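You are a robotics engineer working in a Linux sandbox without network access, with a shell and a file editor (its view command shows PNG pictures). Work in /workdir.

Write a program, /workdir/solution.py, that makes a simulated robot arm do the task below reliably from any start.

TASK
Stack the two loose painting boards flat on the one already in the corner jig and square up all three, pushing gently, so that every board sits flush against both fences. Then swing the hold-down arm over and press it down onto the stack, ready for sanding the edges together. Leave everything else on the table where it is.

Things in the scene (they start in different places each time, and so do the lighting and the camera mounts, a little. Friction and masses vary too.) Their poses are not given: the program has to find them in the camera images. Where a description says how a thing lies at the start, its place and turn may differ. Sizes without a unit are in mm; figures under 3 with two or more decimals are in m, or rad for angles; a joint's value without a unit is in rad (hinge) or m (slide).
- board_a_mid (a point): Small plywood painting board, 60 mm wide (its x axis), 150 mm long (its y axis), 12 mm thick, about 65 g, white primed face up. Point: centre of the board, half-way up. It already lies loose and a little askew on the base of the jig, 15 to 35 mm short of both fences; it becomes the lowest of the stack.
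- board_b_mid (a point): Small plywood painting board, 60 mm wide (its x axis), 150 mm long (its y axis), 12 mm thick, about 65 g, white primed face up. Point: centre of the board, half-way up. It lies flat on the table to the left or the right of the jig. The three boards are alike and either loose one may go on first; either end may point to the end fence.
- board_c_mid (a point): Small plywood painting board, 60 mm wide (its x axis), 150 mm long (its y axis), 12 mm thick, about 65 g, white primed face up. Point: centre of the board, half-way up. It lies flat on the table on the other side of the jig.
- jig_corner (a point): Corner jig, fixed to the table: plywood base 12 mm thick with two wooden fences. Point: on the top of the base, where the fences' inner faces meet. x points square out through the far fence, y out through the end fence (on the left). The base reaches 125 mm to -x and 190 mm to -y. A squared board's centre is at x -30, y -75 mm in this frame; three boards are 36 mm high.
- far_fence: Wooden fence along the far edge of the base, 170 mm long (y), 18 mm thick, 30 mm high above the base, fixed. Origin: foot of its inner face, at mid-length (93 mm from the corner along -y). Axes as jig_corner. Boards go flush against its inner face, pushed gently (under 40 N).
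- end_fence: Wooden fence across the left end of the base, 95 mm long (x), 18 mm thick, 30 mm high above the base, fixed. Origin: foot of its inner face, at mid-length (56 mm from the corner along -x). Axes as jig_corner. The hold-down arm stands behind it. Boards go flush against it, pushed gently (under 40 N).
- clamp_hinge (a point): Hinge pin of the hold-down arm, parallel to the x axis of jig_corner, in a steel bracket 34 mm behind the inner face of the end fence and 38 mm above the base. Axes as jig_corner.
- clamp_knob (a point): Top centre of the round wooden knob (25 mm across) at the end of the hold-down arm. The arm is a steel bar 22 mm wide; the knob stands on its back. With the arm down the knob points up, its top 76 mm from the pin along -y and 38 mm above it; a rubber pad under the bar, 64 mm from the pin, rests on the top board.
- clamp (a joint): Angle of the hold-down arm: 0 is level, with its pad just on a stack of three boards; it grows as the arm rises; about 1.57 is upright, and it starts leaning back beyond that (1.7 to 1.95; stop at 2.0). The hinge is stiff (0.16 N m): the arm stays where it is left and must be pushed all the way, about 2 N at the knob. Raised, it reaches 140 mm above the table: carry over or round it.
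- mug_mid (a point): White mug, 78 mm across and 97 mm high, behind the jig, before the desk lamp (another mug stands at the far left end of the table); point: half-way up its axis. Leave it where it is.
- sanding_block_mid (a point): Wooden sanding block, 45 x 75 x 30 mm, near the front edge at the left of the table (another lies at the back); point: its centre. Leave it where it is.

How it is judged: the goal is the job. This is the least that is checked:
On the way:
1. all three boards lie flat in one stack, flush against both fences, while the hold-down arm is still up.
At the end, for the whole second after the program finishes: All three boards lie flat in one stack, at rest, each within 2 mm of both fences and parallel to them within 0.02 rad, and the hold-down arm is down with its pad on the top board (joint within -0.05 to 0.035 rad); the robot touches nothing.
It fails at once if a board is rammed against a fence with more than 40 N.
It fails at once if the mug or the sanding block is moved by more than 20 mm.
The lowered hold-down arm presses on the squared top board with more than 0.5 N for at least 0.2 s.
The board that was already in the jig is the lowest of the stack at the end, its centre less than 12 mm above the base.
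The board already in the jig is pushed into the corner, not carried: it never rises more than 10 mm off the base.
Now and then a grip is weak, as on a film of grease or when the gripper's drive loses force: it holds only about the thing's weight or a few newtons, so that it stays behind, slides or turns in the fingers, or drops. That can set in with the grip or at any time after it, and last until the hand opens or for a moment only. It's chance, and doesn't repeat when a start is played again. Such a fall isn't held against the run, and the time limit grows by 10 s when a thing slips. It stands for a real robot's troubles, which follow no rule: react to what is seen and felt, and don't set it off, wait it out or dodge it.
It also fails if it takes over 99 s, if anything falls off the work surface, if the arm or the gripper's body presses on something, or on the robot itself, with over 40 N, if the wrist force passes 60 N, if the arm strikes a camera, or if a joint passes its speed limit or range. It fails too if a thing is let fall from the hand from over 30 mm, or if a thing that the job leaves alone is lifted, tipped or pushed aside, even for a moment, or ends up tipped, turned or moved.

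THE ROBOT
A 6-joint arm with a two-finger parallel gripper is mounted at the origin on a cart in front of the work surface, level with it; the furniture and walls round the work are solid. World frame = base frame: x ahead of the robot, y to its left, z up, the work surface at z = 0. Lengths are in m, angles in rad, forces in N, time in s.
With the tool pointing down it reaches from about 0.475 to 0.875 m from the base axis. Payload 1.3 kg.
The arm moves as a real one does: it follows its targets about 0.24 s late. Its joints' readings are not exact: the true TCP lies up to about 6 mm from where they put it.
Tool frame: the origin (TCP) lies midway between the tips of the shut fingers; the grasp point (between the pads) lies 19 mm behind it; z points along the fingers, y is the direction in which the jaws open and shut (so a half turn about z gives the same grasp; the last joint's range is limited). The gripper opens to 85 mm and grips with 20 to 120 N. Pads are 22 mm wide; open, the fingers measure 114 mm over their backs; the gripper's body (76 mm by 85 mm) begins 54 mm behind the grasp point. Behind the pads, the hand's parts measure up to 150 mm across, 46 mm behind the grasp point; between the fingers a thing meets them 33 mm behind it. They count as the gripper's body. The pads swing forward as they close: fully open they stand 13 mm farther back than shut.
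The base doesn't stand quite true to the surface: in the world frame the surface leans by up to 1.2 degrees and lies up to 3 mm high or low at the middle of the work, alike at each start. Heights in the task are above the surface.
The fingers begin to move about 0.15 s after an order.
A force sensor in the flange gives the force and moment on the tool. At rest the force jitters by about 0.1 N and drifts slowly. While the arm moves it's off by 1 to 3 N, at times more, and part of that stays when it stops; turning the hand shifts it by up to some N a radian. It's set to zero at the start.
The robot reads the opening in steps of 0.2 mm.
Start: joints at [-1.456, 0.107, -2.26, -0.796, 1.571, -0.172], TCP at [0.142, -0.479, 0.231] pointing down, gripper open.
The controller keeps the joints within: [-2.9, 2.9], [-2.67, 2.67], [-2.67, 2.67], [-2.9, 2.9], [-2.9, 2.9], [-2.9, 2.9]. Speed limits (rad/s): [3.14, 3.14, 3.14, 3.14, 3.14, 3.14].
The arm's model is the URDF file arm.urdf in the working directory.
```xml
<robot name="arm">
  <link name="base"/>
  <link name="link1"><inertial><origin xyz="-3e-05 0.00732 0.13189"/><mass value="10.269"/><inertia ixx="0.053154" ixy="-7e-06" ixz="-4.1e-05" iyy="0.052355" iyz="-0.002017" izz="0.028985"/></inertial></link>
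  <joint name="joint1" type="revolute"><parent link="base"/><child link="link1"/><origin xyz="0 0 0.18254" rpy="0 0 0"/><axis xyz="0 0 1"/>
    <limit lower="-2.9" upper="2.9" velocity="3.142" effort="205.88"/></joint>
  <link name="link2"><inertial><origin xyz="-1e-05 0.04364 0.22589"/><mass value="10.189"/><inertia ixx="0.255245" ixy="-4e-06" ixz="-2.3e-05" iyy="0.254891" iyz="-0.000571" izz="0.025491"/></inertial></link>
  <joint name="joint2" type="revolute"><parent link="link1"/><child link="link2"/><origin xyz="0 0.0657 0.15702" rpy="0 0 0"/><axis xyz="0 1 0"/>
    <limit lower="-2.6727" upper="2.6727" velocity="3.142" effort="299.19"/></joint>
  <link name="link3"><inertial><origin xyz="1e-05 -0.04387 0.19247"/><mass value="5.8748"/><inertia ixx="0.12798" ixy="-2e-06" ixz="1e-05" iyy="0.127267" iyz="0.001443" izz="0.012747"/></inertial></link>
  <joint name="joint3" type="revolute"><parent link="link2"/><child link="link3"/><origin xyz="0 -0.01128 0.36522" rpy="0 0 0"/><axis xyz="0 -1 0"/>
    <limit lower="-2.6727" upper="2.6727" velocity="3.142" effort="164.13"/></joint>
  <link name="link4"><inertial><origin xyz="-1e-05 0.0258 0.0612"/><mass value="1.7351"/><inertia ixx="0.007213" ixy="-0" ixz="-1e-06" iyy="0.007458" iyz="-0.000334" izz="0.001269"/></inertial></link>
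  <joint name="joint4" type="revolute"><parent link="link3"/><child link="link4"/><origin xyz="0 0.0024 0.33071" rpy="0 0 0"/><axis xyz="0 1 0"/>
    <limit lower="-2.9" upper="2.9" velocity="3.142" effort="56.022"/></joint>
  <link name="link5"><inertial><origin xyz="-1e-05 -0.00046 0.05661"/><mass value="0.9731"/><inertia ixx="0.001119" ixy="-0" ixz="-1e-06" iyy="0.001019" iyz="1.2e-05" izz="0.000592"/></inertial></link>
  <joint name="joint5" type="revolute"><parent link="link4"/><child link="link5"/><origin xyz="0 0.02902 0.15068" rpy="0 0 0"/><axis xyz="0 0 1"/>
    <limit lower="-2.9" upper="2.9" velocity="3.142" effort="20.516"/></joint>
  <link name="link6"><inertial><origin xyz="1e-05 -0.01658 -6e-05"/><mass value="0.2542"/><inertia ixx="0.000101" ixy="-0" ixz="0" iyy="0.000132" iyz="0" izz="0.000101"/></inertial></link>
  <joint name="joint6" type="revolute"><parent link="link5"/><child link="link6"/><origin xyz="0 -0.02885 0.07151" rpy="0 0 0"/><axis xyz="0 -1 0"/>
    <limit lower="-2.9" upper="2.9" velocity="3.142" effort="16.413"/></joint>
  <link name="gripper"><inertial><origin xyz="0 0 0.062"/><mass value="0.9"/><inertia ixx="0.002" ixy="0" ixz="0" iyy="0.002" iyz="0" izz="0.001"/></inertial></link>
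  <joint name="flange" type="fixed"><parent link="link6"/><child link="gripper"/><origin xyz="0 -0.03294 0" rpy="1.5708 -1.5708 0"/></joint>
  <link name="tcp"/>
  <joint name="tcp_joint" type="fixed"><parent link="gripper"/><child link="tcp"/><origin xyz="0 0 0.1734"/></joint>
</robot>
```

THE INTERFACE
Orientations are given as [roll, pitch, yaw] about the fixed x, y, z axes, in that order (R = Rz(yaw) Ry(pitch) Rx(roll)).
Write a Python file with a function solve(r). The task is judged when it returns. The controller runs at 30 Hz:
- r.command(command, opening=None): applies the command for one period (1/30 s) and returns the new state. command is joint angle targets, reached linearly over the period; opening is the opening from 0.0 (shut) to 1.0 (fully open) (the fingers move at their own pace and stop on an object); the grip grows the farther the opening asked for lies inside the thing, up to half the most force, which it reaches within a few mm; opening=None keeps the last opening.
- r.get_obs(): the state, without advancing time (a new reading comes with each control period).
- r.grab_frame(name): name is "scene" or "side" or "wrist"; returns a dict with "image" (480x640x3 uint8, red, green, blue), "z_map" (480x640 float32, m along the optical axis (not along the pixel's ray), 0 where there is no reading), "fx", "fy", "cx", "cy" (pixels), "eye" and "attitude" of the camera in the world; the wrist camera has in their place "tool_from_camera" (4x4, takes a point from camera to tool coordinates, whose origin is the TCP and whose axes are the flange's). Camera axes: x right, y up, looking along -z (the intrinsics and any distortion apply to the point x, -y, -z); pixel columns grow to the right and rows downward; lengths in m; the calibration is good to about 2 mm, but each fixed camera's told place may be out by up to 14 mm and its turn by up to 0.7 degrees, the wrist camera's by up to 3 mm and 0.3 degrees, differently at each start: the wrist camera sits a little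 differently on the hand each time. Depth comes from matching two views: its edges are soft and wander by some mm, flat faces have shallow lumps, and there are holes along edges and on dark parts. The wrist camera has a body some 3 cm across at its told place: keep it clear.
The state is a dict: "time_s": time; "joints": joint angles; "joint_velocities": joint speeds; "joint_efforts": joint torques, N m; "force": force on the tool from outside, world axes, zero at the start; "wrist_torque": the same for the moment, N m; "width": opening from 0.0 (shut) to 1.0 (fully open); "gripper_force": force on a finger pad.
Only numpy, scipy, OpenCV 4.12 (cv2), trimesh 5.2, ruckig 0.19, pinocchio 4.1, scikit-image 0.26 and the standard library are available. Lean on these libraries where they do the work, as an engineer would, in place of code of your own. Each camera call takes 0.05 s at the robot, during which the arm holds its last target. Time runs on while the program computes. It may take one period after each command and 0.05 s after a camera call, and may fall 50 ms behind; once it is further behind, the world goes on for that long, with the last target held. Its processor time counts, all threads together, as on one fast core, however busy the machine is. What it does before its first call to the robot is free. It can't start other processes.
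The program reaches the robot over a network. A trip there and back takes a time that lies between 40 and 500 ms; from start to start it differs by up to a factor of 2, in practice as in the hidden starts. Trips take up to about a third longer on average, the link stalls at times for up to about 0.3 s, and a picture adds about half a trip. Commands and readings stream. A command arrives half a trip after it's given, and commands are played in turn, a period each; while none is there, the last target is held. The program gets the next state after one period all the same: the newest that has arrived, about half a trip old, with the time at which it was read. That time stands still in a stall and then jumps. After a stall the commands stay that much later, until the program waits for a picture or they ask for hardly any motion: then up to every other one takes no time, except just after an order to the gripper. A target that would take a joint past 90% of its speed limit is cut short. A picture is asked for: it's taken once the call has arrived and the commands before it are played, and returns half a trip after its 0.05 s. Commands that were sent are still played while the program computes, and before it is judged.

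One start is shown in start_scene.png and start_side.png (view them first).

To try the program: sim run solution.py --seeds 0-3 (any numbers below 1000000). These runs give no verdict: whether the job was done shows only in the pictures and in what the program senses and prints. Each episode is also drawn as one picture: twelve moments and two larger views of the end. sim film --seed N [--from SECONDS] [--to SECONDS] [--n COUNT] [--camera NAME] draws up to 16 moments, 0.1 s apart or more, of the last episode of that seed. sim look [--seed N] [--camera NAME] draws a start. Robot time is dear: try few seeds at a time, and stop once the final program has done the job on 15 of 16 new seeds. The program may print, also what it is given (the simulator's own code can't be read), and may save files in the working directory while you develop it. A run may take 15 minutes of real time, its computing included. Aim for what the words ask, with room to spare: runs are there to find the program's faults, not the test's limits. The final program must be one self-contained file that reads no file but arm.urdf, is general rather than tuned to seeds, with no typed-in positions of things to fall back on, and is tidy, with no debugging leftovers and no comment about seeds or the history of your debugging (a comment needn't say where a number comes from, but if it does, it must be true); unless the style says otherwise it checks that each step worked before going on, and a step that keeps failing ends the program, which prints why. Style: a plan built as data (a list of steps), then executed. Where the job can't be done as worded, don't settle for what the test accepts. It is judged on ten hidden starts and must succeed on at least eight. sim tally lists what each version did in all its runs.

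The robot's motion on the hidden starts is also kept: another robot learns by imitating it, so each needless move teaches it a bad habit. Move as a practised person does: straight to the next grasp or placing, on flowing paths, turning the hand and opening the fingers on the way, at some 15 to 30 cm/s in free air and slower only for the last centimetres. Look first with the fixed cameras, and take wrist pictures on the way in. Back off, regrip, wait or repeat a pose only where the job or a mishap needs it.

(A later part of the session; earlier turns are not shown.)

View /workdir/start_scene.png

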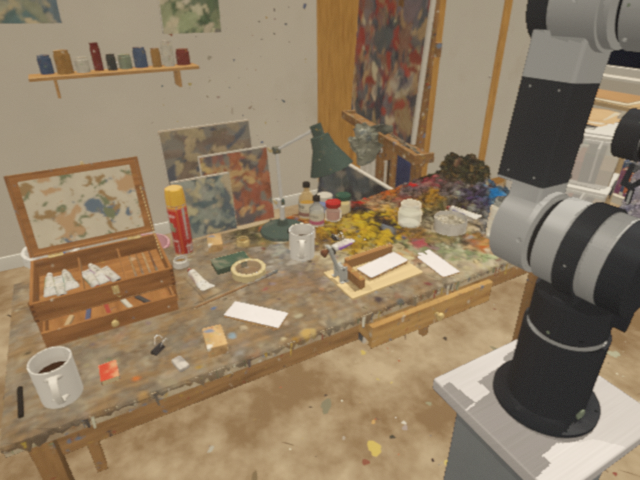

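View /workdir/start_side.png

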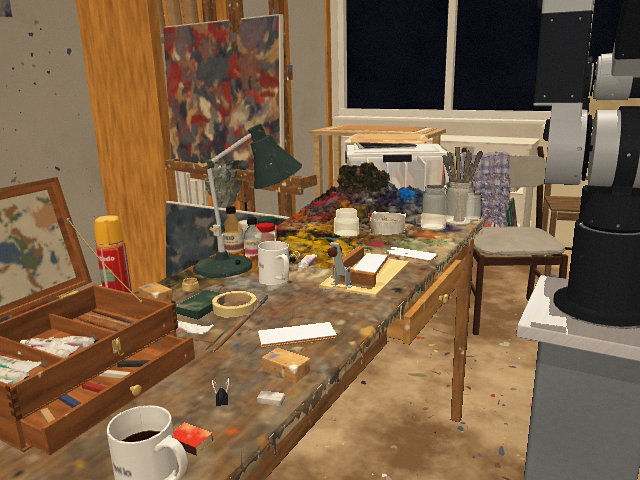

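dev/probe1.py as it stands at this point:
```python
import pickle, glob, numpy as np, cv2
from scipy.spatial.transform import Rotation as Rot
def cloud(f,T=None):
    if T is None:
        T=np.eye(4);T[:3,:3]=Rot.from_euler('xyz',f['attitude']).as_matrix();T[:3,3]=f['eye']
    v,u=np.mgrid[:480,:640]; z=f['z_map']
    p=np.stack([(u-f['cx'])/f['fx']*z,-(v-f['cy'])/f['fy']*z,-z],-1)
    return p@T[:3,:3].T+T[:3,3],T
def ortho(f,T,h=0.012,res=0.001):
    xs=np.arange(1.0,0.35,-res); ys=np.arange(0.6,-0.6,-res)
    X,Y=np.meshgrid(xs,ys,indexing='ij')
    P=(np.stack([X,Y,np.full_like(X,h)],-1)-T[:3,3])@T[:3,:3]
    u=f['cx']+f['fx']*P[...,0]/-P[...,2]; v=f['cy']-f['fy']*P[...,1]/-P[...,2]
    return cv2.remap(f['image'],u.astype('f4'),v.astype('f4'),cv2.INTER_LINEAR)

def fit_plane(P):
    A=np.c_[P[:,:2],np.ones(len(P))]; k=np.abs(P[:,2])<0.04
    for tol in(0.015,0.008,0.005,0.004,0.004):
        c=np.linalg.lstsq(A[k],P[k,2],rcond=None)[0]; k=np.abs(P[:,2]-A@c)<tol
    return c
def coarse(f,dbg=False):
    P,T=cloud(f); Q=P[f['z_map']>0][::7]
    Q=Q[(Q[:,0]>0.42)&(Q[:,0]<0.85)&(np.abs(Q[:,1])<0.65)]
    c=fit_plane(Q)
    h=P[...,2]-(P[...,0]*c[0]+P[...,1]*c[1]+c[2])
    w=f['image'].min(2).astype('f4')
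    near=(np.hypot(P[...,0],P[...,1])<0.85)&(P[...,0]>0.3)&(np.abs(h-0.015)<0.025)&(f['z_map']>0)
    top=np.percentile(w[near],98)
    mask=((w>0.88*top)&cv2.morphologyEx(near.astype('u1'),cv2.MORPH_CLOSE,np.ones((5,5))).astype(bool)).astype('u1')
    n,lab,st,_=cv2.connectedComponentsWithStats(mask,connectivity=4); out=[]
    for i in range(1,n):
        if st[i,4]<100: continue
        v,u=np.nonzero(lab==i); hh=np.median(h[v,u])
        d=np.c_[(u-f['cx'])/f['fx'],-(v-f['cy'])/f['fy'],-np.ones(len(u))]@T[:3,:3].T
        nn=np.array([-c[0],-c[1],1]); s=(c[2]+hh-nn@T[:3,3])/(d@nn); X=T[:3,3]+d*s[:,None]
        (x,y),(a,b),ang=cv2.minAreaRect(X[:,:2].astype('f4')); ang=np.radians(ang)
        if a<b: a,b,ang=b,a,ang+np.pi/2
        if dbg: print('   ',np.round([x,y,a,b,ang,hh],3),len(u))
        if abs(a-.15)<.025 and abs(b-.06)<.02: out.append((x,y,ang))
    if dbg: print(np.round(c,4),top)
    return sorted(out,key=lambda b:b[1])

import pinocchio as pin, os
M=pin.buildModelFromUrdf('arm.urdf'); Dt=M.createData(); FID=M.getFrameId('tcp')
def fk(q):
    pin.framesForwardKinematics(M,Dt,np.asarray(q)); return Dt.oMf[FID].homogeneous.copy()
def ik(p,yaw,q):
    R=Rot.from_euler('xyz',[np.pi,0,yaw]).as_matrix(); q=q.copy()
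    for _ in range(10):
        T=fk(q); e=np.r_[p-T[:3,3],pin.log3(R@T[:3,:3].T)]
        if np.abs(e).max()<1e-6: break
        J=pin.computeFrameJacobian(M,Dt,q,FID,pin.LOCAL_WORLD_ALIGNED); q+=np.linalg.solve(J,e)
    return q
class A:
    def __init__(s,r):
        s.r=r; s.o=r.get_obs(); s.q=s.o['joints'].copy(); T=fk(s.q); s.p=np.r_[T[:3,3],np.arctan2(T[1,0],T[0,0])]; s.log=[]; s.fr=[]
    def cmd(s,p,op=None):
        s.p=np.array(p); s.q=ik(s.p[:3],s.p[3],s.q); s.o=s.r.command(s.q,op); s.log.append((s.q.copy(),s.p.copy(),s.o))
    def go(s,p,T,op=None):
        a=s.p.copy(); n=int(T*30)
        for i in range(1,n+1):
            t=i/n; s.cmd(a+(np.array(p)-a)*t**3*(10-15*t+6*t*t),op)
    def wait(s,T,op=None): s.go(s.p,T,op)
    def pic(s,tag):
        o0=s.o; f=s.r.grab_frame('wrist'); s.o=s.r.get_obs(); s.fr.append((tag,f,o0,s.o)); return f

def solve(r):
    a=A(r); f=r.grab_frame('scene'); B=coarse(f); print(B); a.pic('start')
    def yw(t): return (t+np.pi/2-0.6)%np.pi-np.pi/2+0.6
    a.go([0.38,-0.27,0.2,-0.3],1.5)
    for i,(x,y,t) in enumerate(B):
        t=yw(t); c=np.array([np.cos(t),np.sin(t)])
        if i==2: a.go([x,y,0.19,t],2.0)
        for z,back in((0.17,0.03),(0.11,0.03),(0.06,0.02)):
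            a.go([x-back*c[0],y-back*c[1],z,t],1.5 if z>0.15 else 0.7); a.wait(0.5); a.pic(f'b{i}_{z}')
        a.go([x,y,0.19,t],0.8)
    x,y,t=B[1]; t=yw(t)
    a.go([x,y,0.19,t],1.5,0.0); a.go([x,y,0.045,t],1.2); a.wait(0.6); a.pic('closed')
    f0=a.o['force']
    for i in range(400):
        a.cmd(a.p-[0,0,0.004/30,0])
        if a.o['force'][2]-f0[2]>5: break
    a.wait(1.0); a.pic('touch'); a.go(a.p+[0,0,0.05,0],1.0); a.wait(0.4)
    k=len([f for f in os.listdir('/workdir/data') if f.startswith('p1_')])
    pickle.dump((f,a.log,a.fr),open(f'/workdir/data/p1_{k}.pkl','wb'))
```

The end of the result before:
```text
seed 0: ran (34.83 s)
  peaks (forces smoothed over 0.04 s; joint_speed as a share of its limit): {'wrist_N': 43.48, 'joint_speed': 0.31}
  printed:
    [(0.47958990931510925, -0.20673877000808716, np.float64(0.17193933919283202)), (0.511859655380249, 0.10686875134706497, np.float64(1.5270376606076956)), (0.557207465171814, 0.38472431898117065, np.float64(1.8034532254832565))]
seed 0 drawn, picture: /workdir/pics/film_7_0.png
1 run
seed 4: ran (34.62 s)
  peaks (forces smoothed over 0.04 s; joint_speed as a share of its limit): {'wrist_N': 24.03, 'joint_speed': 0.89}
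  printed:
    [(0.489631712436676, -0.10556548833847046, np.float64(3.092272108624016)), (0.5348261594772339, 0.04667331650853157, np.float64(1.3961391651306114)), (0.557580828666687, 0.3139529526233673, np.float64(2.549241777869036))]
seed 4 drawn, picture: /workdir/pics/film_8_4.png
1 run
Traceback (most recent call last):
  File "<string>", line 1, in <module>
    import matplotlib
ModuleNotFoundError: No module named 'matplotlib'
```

```bash
cd /workdir; cat > dev/a2.py <<'E'
exec(open('dev/base.txt').read())
np.set_printoptions(precision=4,suppress=True,linewidth=170)
for k in (0,1):
    f,log,fr=pickle.load(open(f'data/p1_{k}.pkl','rb'))
    ims=[x[1]['image'][...,::-1] for x in fr]
    cv2.imwrite(f'pics/p{k}.png',np.vstack([np.hstack(ims[i:i+3]) for i in(1,4,7)]))
    for tag,g,o0,o1 in fr: print(tag,round(o0['time_s'],3),round(o1['time_s'],3),o1['force'])
    print('start',)
    for q,p,o in log[:75:4]: print(round(o['time_s'],3),p,fk(o['joints'])[:3,3],o['force'])
    print('end')
    for q,p,o in log[-100:-25:2]: print(round(o['time_s'],3),p[:3],(fk(o['joints'])[:3,3]-p[:3])*1000,(o['joints']-q)*1000,o['force'],round(o['width'],3))
E
python dev/a2.py
```

View /workdir/pics/p0.png

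View /workdir/pics/p1.png

View /workdir/pics/film_7_0.png

```text
start 0.0 0.267 [-0.0373 -0.1938 -0.0227]
b0_0.17 3.792 3.983 [-8.1857 -4.4431 -0.4377]
b0_0.11 5.175 5.375 [-7.8417 -4.0198  0.0538]
b0_0.06 6.575 6.742 [-7.8678 -3.6571  0.1537]
b1_0.17 9.55 9.717 [ -4.9832 -12.6877  -0.6388]
b1_0.11 10.908 11.1 [ -4.6959 -11.9782   0.0192]
b1_0.06 12.3 12.483 [ -4.7637 -11.3308   0.1729]
b2_0.17 17.292 17.467 [ -2.9003 -12.7838   0.0534]
b2_0.11 18.658 18.85 [ -3.0967 -12.3323   0.0892]
b2_0.06 20.058 20.233 [ -3.0231 -12.2213  -0.0213]
closed 24.325 24.617 [ -4.5317 -11.2217   0.3529]
touch 31.683 32.033 [-28.8098 -14.2117  36.1476]
start
0.325 [ 0.1418 -0.4775  0.2274 -1.2828] [ 0.1417 -0.4775  0.2274] [-0.0796  0.063   0.1066]
0.458 [ 0.1445 -0.4751  0.2271 -1.2716] [ 0.1418 -0.4776  0.2275] [ 0.0223 -0.3116  0.1449]
0.592 [ 0.1555 -0.4655  0.2259 -1.226 ] [ 0.1419 -0.4783  0.2282] [-0.6332  0.2571 -0.4636]
0.717 [ 0.1772 -0.4467  0.2234 -1.1368] [ 0.1438 -0.4753  0.2261] [-1.3107 -0.285  -0.8995]
0.867 [ 0.2084 -0.4195  0.2198 -1.0079] [ 0.1533 -0.4674  0.2255] [-1.7386 -1.3353 -0.6944]
0.992 [ 0.246  -0.3867  0.2154 -0.8527] [ 0.1679 -0.4552  0.2244] [-1.6337  0.0393 -0.8429]
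1.117 [ 0.2855 -0.3523  0.2109 -0.6899] [ 0.1908 -0.436   0.222 ] [-3.4586  0.4445 -0.4281]
1.25 [ 0.3219 -0.3206  0.2067 -0.5397] [ 0.2235 -0.4086  0.2185] [-3.4175 -0.5841  0.2006]
1.4 [ 0.351  -0.2953  0.2033 -0.4198] [ 0.2654 -0.3729  0.214 ] [-3.6256  2.0682 -0.9916]
1.525 [ 0.3699 -0.2788  0.2012 -0.3415] [ 0.3001 -0.3431  0.211 ] [-5.0902  0.2304  0.6306]
1.658 [ 0.3785 -0.2713  0.2002 -0.306 ] [ 0.332  -0.3142  0.207 ] [-4.3592 -0.4849  0.5726]
1.8 [ 0.38 -0.27  0.2  -0.3 ] [ 0.3566 -0.2903  0.203 ] [-5.7484 -0.8021 -0.749 ]
1.933 [ 0.3804 -0.2696  0.1998 -0.2971] [ 0.3708 -0.2772  0.2013] [-4.567  -0.7778  0.0496]
2.058 [ 0.383  -0.2675  0.1987 -0.2801] [ 0.3766 -0.2725  0.2006] [-5.8744 -1.4438 -0.673 ]
2.192 [ 0.3885 -0.2629  0.1963 -0.2425] [ 0.3791 -0.2707  0.2001] [-6.5843 -1.7838 -0.7213]
2.333 [ 0.3971 -0.2558  0.1927 -0.1849] [ 0.3821 -0.2685  0.1991] [-6.2751 -1.1883 -0.4517]
2.467 [ 0.4078 -0.2469  0.1881 -0.1128] [ 0.3871 -0.2645  0.197 ] [-6.5218 -1.8648 -0.0426]
2.6 [ 0.4194 -0.2373  0.1831 -0.0346] [ 0.3947 -0.2581  0.1938] [-7.1371 -3.0603 -0.5121]
2.725 [ 0.4304 -0.2281  0.1784  0.0399] [ 0.4036 -0.2506  0.1898] [-6.7315 -2.269  -1.6172]
end
29.775 [0.5119 0.1069 0.0243] [ 0.0129 -0.0405  2.1677] [ 0.0223 -7.5451 -1.7739  5.7626 -0.2232 -0.026 ] [ -4.7975 -11.0827  -0.1302] 0.0
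29.85 [0.5119 0.1069 0.0241] [ 0.0124 -0.0592  2.1377] [-0.0213 -7.4383 -1.7726  5.6532 -0.2069 -0.0351] [ -4.1996 -10.9224  -0.3833] 0.0
29.908 [0.5119 0.1069 0.0238] [ 0.0092 -0.038   2.1764] [ 0.0173 -7.568  -1.8104  5.7395 -0.2011 -0.0195] [ -4.5764 -10.9384  -0.5138] 0.0
29.983 [0.5119 0.1069 0.0235] [ 0.0195 -0.0365  2.1399] [ 0.017  -7.4299 -1.7592  5.6426 -0.1957  0.0082] [ -4.1872 -10.9476   0.1509] 0.0
30.05 [0.5119 0.1069 0.0233] [ 0.0195 -0.0224  2.1511] [ 0.0386 -7.4523 -1.7784  5.6244 -0.1831 -0.012 ] [ -4.3703 -11.1379  -0.0948] 0.0
30.108 [0.5119 0.1069 0.023 ] [ 0.004  -0.0362  2.1603] [ 0.0211 -7.5301 -1.8141  5.7257 -0.2006 -0.022 ] [ -4.6465 -11.794    0.0392] 0.0
30.15 [0.5119 0.1069 0.0227] [ 0.0049 -0.0449  2.2669] [ 0.0122 -7.9003 -1.9104  5.9989 -0.2184 -0.0069] [ -4.6766 -11.5506   0.4306] 0.0
30.15 [0.5119 0.1069 0.0225] [ 0.0049 -0.0449  2.5336] [ 0.0122 -8.8285 -2.1405  6.6969 -0.2184 -0.0069] [ -4.6766 -11.5506   0.4306] 0.0
30.15 [0.5119 0.1069 0.0222] [ 0.0049 -0.0449  2.8003] [ 0.0122 -9.7566 -2.3714  7.3941 -0.2184 -0.0069] [ -4.6766 -11.5506   0.4306] 0.0
30.375 [0.5119 0.1069 0.0219] [ 0.013  -0.0315  2.1838] [ 0.0027 -7.5902 -1.8456  5.7317 -0.142  -0.0158] [ -3.9617 -11.2634  -0.0719] 0.0
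30.442 [0.5119 0.1069 0.0217] [0.0045 0.0181 2.1739] [-0.0012 -7.5634 -1.8589  5.7011  0.0787 -0.0093] [ -3.9292 -11.6176   0.2907] 0.0
30.517 [0.5119 0.1069 0.0214] [0.0068 0.0076 2.1265] [-0.009  -7.4076 -1.8123  5.607   0.051  -0.0127] [ -3.9007 -11.6983   0.2656] 0.0
30.583 [0.5119 0.1069 0.0211] [0.0369 0.024  2.173 ] [ 0.0075 -7.4393 -1.8499  5.4308  0.079  -0.0447] [ -5.1913 -11.9203   1.8082] 0.0
30.642 [0.5119 0.1069 0.0209] [0.0776 0.037  2.4082] [ 0.0816 -7.9148 -2.1597  5.1326 -0.0354 -0.0765] [ -7.6233 -11.9219   5.251 ] 0.0
30.717 [0.5119 0.1069 0.0207] [0.1229 0.0324 2.5105] [ 0.0909 -7.8245 -2.436   4.1562 -0.0832 -0.0655] [-11.0162 -11.9526  10.0839] 0.0
30.775 [0.5119 0.1069 0.0207] [0.1673 0.0355 2.4943] [ 0.1568 -7.3866 -2.5442  3.0929 -0.2223 -0.0877] [-12.9375 -12.2559  13.2959] 0.0
30.842 [0.5119 0.1069 0.0207] [0.2114 0.0315 2.48  ] [ 0.1757 -6.9115 -2.701   1.8816 -0.2885 -0.0299] [-15.2559 -12.5797  16.9808] 0.0
30.917 [0.5119 0.1069 0.0207] [0.2455 0.0481 2.4578] [ 0.2556 -6.3763 -2.8873  0.5346 -0.3991 -0.0356] [-18.3801 -13.1388  21.2235] 0.0
30.983 [0.5119 0.1069 0.0207] [0.2832 0.0339 2.4277] [ 0.2502 -5.8742 -3.0371 -0.6595 -0.4543 -0.0528] [-20.7256 -13.4445  24.7423] 0.0
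31.042 [0.5119 0.1069 0.0207] [0.3073 0.0378 2.4109] [ 0.3046 -5.4621 -3.19   -1.7075 -0.5614 -0.0598] [-23.0742 -13.676   27.8085] 0.0
31.1 [0.5119 0.1069 0.0207] [0.3332 0.0359 2.3997] [ 0.3256 -5.0793 -3.3443 -2.7138 -0.6198 -0.0687] [-25.4261 -13.6839  31.3948] 0.0
31.175 [0.5119 0.1069 0.0207] [0.3802 0.0456 2.4012] [ 0.36   -4.6983 -3.4655 -3.7355 -0.6624 -0.0589] [-26.2951 -13.6491  32.5104] 0.0
31.242 [0.5119 0.1069 0.0207] [0.4067 0.0371 2.3912] [ 0.3741 -4.5038 -3.4846 -4.1613 -0.7344 -0.0566] [-27.7971 -13.8529  34.5956] 0.0
31.317 [0.5119 0.1069 0.0207] [0.3682 0.0461 2.3595] [ 0.3948 -4.3666 -3.596  -4.4601 -0.7346 -0.0588] [-28.2047 -13.9618  35.4022] 0.0
31.383 [0.5119 0.1069 0.0207] [0.3979 0.0408 2.3677] [ 0.3885 -4.3138 -3.5679 -4.5875 -0.7485 -0.0735] [-28.4786 -13.9329  35.7697] 0.0
31.442 [0.5119 0.1069 0.0207] [0.3939 0.0407 2.3691] [ 0.3885 -4.3009 -3.5955 -4.6542 -0.7485 -0.0446] [-28.6121 -14.1349  35.9462] 0.0
31.517 [0.5119 0.1069 0.0207] [0.3957 0.0329 2.3754] [ 0.3808 -4.2971 -3.6173 -4.7152 -0.765  -0.0733] [-28.7216 -14.262   35.8533] 0.0
31.583 [0.5119 0.1069 0.0207] [0.4179 0.0324 2.3932] [ 0.3818 -4.3058 -3.5993 -4.7552 -0.7732 -0.0558] [-28.8297 -14.0983  35.8765] 0.0
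31.642 [0.5119 0.1069 0.0207] [0.3785 0.0423 2.3581] [ 0.3872 -4.2654 -3.6345 -4.7303 -0.7361 -0.0092] [-28.9853 -14.1934  35.8411] 0.0
32.075 [0.5119 0.1069 0.0208] [0.4004 0.032  2.347 ] [ 0.3714 -4.1876 -3.5876 -4.8085 -0.749  -0.0552] [-28.7626 -14.1187  36.2722] 0.0
32.125 [0.5119 0.1069 0.0212] [0.3871 0.0505 1.9277] [ 0.421  -2.7499 -3.2304 -5.8632 -0.7769 -0.0539] [-28.8908 -14.0309  36.3699] 0.0
32.208 [0.5119 0.1069 0.0225] [0.3984 0.044  0.5929] [ 0.3918  1.9265 -2.0639 -9.4148 -0.7423 -0.0347] [-28.7933 -14.1708  36.2695] 0.0
32.267 [0.5119 0.1069 0.0251] [ 0.403   0.0257 -1.96  ] [  0.3655  10.8161   0.1151 -16.1232  -0.7629  -0.0812] [-29.2019 -14.2004  36.2714] 0.0
32.333 [0.5119 0.1069 0.0289] [ 0.4169  0.0473 -5.7711] [  0.4034  24.1305   3.2797 -26.2986  -0.7569  -0.043 ] [-28.9188 -14.0978  36.2544] 0.0
32.4 [0.5119 0.1069 0.0338] [  0.3955   0.0358 -10.6871] [  0.3639  41.2069   7.0781 -39.4511  -0.7156  -0.0718] [-27.6074 -13.7424  33.5292] 0.0
32.467 [0.5119 0.1069 0.0396] [  0.5778   0.0817 -16.293 ] [  0.1819  60.0002  12.2619 -51.8522  -0.1527  -0.0563] [ -8.9076 -12.5012   7.496 ] 0.0
32.542 [0.5119 0.1069 0.0457] [ -0.0872  -0.1635 -21.9917] [ -0.3263  76.5966  16.0994 -60.1391   0.036    0.0086] [ -5.4405 -12.1975  -0.5941] 0.0
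32.608 [0.5119 0.1069 0.0519] [  0.3311  -0.047  -25.1964] [ -0.1686  88.1275  18.5699 -69.3429   0.1129  -0.0015] [ -5.0066 -12.6566  -0.2105] 0.0
start 0.0 0.292 [-0.0952 -0.0824 -0.2535]
b0_0.17 3.792 3.967 [ 3.9379 -0.7074  0.023 ]
b0_0.11 5.175 5.367 [ 3.9305 -0.4217  0.2761]
b0_0.06 6.567 6.75 [ 3.9632 -1.3303  0.6224]
b1_0.17 9.55 9.733 [6.2202 1.7298 0.333 ]
b1_0.11 10.925 11.125 [5.956  2.6747 0.5087]
b1_0.06 12.3 12.55 [6.7665 3.0611 0.125 ]
b2_0.17 17.358 17.558 [ 2.6854 -0.8573  0.5828]
b2_0.11 18.75 18.933 [ 1.804  -1.1311  0.7455]
b2_0.06 20.142 20.317 [ 2.2767 -0.8673  0.3996]
closed 24.425 24.608 [6.1729 2.8451 0.3717]
touch 31.633 31.808 [-7.1868  3.7264 19.6807]
start
0.342 [ 0.1418 -0.4775  0.2274 -1.2828] [ 0.1418 -0.4776  0.2275] [ 0.291 -0.211 -0.031]
0.467 [ 0.1445 -0.4751  0.2271 -1.2716] [ 0.1418 -0.4776  0.2275] [0.2416 0.1568 0.0717]
0.6 [ 0.1556 -0.4655  0.2258 -1.226 ] [ 0.1419 -0.4783  0.2282] [ 0.2027  0.2973 -0.1183]
0.725 [ 0.1772 -0.4467  0.2233 -1.1368] [ 0.1434 -0.4758  0.2263] [-0.3409 -0.1068 -0.904 ]
0.867 [ 0.2084 -0.4195  0.2197 -1.0079] [ 0.1518 -0.4686  0.2254] [ 0.8862  1.1637 -0.6356]
1.0 [ 0.246  -0.3867  0.2154 -0.8527] [ 0.1694 -0.454   0.2241] [ 0.142  -0.5425 -0.8212]
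1.125 [ 0.2855 -0.3523  0.2109 -0.6899] [ 0.1942 -0.4332  0.2216] [ 1.0457  0.0925 -0.2152]
1.275 [ 0.3219 -0.3206  0.2067 -0.5397] [ 0.2324 -0.401   0.2175] [ 0.8203 -0.5846  0.138 ]
1.408 [ 0.351  -0.2953  0.2033 -0.4198] [ 0.2701 -0.3688  0.2134] [ 3.4114 -1.3169 -1.1888]
1.542 [ 0.3699 -0.2788  0.2012 -0.3415] [ 0.3046 -0.3387  0.2104] [ 2.0999 -2.407  -1.3166]
1.675 [ 0.3785 -0.2713  0.2002 -0.306 ] [ 0.3334 -0.3123  0.2066] [ 2.0545 -0.0986  1.068 ]
1.8 [ 0.38 -0.27  0.2  -0.3 ] [ 0.3547 -0.2919  0.2031] [ 3.6694 -1.3076 -0.2129]
1.925 [ 0.3805 -0.269   0.1998 -0.2985] [ 0.3689 -0.2788  0.2014] [ 4.1562 -0.8717  0.5846]
2.058 [ 0.3834 -0.263   0.1987 -0.2894] [ 0.3761 -0.2728  0.2006] [ 3.5282 -1.0022  0.6431]
2.208 [ 0.3897 -0.2498  0.1963 -0.2695] [ 0.3792 -0.27    0.2001] [ 2.0975 -1.0328  0.8611]
2.333 [ 0.3994 -0.2295  0.1927 -0.2389] [ 0.3828 -0.2659  0.2001] [ 2.5064 -1.5439  0.4728]
2.467 [ 0.4116 -0.2042  0.1881 -0.2006] [ 0.3881 -0.2547  0.1977] [ 2.9448 -2.2897  0.1928]
2.608 [ 0.4248 -0.1767  0.1831 -0.159 ] [ 0.3971 -0.2357  0.194 ] [ 2.7866 -2.0184  1.081 ]
2.717 [ 0.4374 -0.1505  0.1784 -0.1195] [ 0.4062 -0.2175  0.1908] [ 2.5425 -1.1114 -0.132 ]
end
29.742 [0.5348 0.0467 0.0245] [-0.0071  0.0264  1.5016] [ 0.0232 -5.051  -1.2302  3.8338  0.0574  0.0615] [ 5.3964  2.3157 -0.3125] 0.0
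29.792 [0.5348 0.0467 0.0242] [0.013  0.0156 1.5738] [ 0.012  -5.2638 -1.2476  3.997   0.0432  0.0341] [ 6.0988  2.5293 -0.2066] 0.0
29.875 [0.5348 0.0467 0.0239] [0.0036 0.0134 1.5046] [ 0.0074 -5.0465 -1.2162  3.8286  0.0413  0.0579] [ 6.1394  1.9684 -0.1659] 0.0
29.942 [0.5348 0.0467 0.0237] [0.0012 0.0083 1.4943] [-0.0136 -5.0121 -1.2248  3.7841  0.066   0.0676] [5.9843 2.0104 0.0008] 0.0
30.008 [0.5348 0.0467 0.0234] [-0.021   0.0176  1.4814] [ 0.0065 -5.0146 -1.2521  3.8171  0.0533  0.0708] [5.9748 2.1902 0.2271] 0.0
30.075 [0.5348 0.0467 0.0231] [0.0232 0.0066 1.5178] [-0.0041 -5.0579 -1.1991  3.8205  0.0443  0.0816] [ 6.0675  2.4851 -0.2899] 0.0
30.133 [0.5348 0.0467 0.0229] [0.0005 0.021  1.524 ] [ 0.0152 -5.1349 -1.2368  3.9327  0.0552  0.0611] [5.4494 2.7635 0.0616] 0.0
30.2 [0.5348 0.0467 0.0226] [-0.0026  0.0278  1.5303] [ 0.0363 -5.1454 -1.2608  3.9025  0.0353  0.0503] [ 5.9257  2.6404 -0.1895] 0.0
30.267 [0.5348 0.0467 0.0223] [ 0.0188 -0.0019  1.5435] [-0.028  -5.1491 -1.2474  3.869   0.0611  0.0729] [6.6317 2.7932 0.0033] 0.0
30.342 [0.5348 0.0467 0.0221] [0.01   0.0075 1.5006] [ 0.0002 -5.0298 -1.2193  3.8117  0.0343  0.0382] [ 6.04    3.0967 -0.5425] 0.0
30.392 [0.5348 0.0467 0.0218] [0.0075 0.0166 1.5645] [ 0.012  -5.2507 -1.2774  3.984   0.0457  0.0483] [ 6.3046  3.0984 -0.673 ] 0.0
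30.467 [0.5348 0.0467 0.0215] [0.023  0.009  1.5519] [ 0.0128 -5.1661 -1.2509  3.8712  0.0166  0.0602] [ 6.7613  3.337  -0.621 ] 0.0
30.533 [0.5348 0.0467 0.0213] [0.0111 0.0328 1.542 ] [ 0.0362 -5.1433 -1.2776  3.8312  0.0612  0.0174] [5.9736 3.1839 0.1491] 0.0
30.608 [0.5348 0.0467 0.021 ] [0.0824 0.0131 1.7484] [ 0.0786 -5.4118 -1.5477  3.2279 -0.0958 -0.0063] [2.3278 3.4817 5.1161] 0.0
30.667 [0.5348 0.0467 0.0209] [0.1953 0.011  1.8501] [ 0.0857 -5.3506 -1.5806  2.587  -0.0857  0.0148] [1.9778 3.7221 6.1992] 0.0
30.733 [0.5348 0.0467 0.0209] [ 0.3819 -0.0056  1.8609] [ 0.068  -4.8292 -1.4149  1.4898 -0.058  -0.0315] [0.6663 3.7709 8.8813] 0.0
30.783 [0.5348 0.0467 0.0209] [0.5292 0.0093 1.837 ] [ 0.1444 -4.3207 -1.2261  0.6072 -0.1212  0.0163] [-0.5047  3.7602 10.8682] 0.0
30.875 [0.5348 0.0467 0.0209] [ 0.7411 -0.0265  1.8256] [ 0.118  -3.5759 -1.0738 -0.9362 -0.1472  0.0207] [-1.966   3.6937 13.3682] 0.0
30.933 [0.5348 0.0467 0.0209] [ 0.8217 -0.0143  1.8125] [ 0.159  -3.1906 -1.0603 -1.7788 -0.1627  0.0065] [-3.756   3.7988 15.6018] 0.0
31.0 [0.5348 0.0467 0.0209] [ 0.857  -0.011   1.8224] [ 0.2092 -2.962  -1.1502 -2.4716 -0.251   0.0029] [-5.572   3.3794 17.4519] 0.0
31.075 [0.5348 0.0467 0.0209] [ 0.8909 -0.0299  1.835 ] [ 0.1941 -2.8425 -1.1779 -2.8447 -0.2864 -0.0214] [-6.2503  3.3738 18.4598] 0.0
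31.133 [0.5348 0.0467 0.0209] [ 0.8564 -0.0112  1.7895] [ 0.2463 -2.7081 -1.2326 -3.0245 -0.3357  0.0089] [-6.1205  3.7395 18.7157] 0.0
31.2 [0.5348 0.0467 0.0209] [ 0.9049 -0.0223  1.8128] [ 0.2227 -2.6697 -1.1859 -3.1655 -0.3147  0.0038] [-6.607   3.497  19.1988] 0.0
31.275 [0.5348 0.0467 0.0209] [ 0.8985 -0.0278  1.8135] [ 0.229  -2.663  -1.2128 -3.2159 -0.3539 -0.0036] [-6.7768  3.6179 19.1373] 0.0
31.342 [0.5348 0.0467 0.0209] [ 0.886  -0.0001  1.8129] [ 0.2769 -2.662  -1.2474 -3.2562 -0.3488  0.0273] [-6.6548  3.5449 19.32  ] 0.0
31.4 [0.5348 0.0467 0.0209] [ 0.8716 -0.0131  1.79  ] [ 0.2497 -2.6259 -1.249  -3.2413 -0.347   0.0364] [-6.9301  3.625  19.2323] 0.0
31.467 [0.5348 0.0467 0.0209] [ 0.8947 -0.0156  1.8054] [ 0.2459 -2.6321 -1.2202 -3.2618 -0.3419  0.0139] [-6.8754  3.6118 19.4851] 0.0
31.542 [0.5348 0.0467 0.0209] [ 0.8742 -0.0203  1.7995] [ 0.2387 -2.64   -1.2643 -3.2684 -0.3518  0.0068] [-6.8993  3.5892 19.7638] 0.0
31.6 [0.5348 0.0467 0.0209] [ 0.8755 -0.0183  1.7936] [ 0.2532 -2.6255 -1.2464 -3.2552 -0.3756  0.0225] [-6.786   3.8254 19.5342] 0.0
31.85 [0.5348 0.0467 0.0209] [ 0.8919 -0.0263  1.7895] [ 0.2288 -2.5796 -1.2183 -3.3132 -0.3492  0.0083] [-6.9745  3.5999 19.5296] 0.0
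31.917 [0.5348 0.0467 0.0213] [ 0.8783 -0.0214  1.3695] [ 0.2419 -1.1833 -0.8957 -4.3768 -0.3624 -0.0001] [-6.9644  3.4555 19.642 ] 0.0
31.983 [0.5348 0.0467 0.0226] [ 0.8855 -0.0276  0.0247] [ 0.2297  3.3291  0.2547 -7.7402 -0.3589  0.0191] [-6.9533  3.8261 19.0959] 0.0
32.058 [0.5348 0.0467 0.0252] [ 0.8805 -0.0325 -2.5402] [  0.231   11.9169   2.3619 -14.1972  -0.3842   0.01  ] [-7.239   3.4558 19.2556] 0.0
32.117 [0.5348 0.0467 0.029 ] [ 0.8601 -0.0145 -6.3674] [  0.2578  24.7422   5.3432 -24.0141  -0.3746   0.011 ] [-7.0615  3.6685 19.4001] 0.0
32.183 [0.5348 0.0467 0.0339] [  0.879  -0.014 -11.275] [  0.2298  41.2253   9.0779 -36.7366  -0.3036   0.0156] [-5.95    3.5335 17.9097] 0.0
32.25 [0.5348 0.0467 0.0397] [  1.0085  -0.0286 -16.8805] [ -0.0137  59.5438  13.7792 -49.4749   0.2246   0.087 ] [5.8301 3.4894 1.5498] 0.0
32.317 [0.5348 0.0467 0.0459] [  0.404   -0.1515 -22.4791] [ -0.1722  76.0262  17.1055 -59.386   -0.1277   0.0569] [ 6.0544  3.2338 -1.6235] 0.0
32.383 [0.5348 0.0467 0.052 ] [  0.2912  -0.1611 -25.9953] [ -0.2149  87.3513  18.5357 -68.5368  -0.1077   0.0448] [ 5.7481  2.4562 -1.2554] 0.0
```

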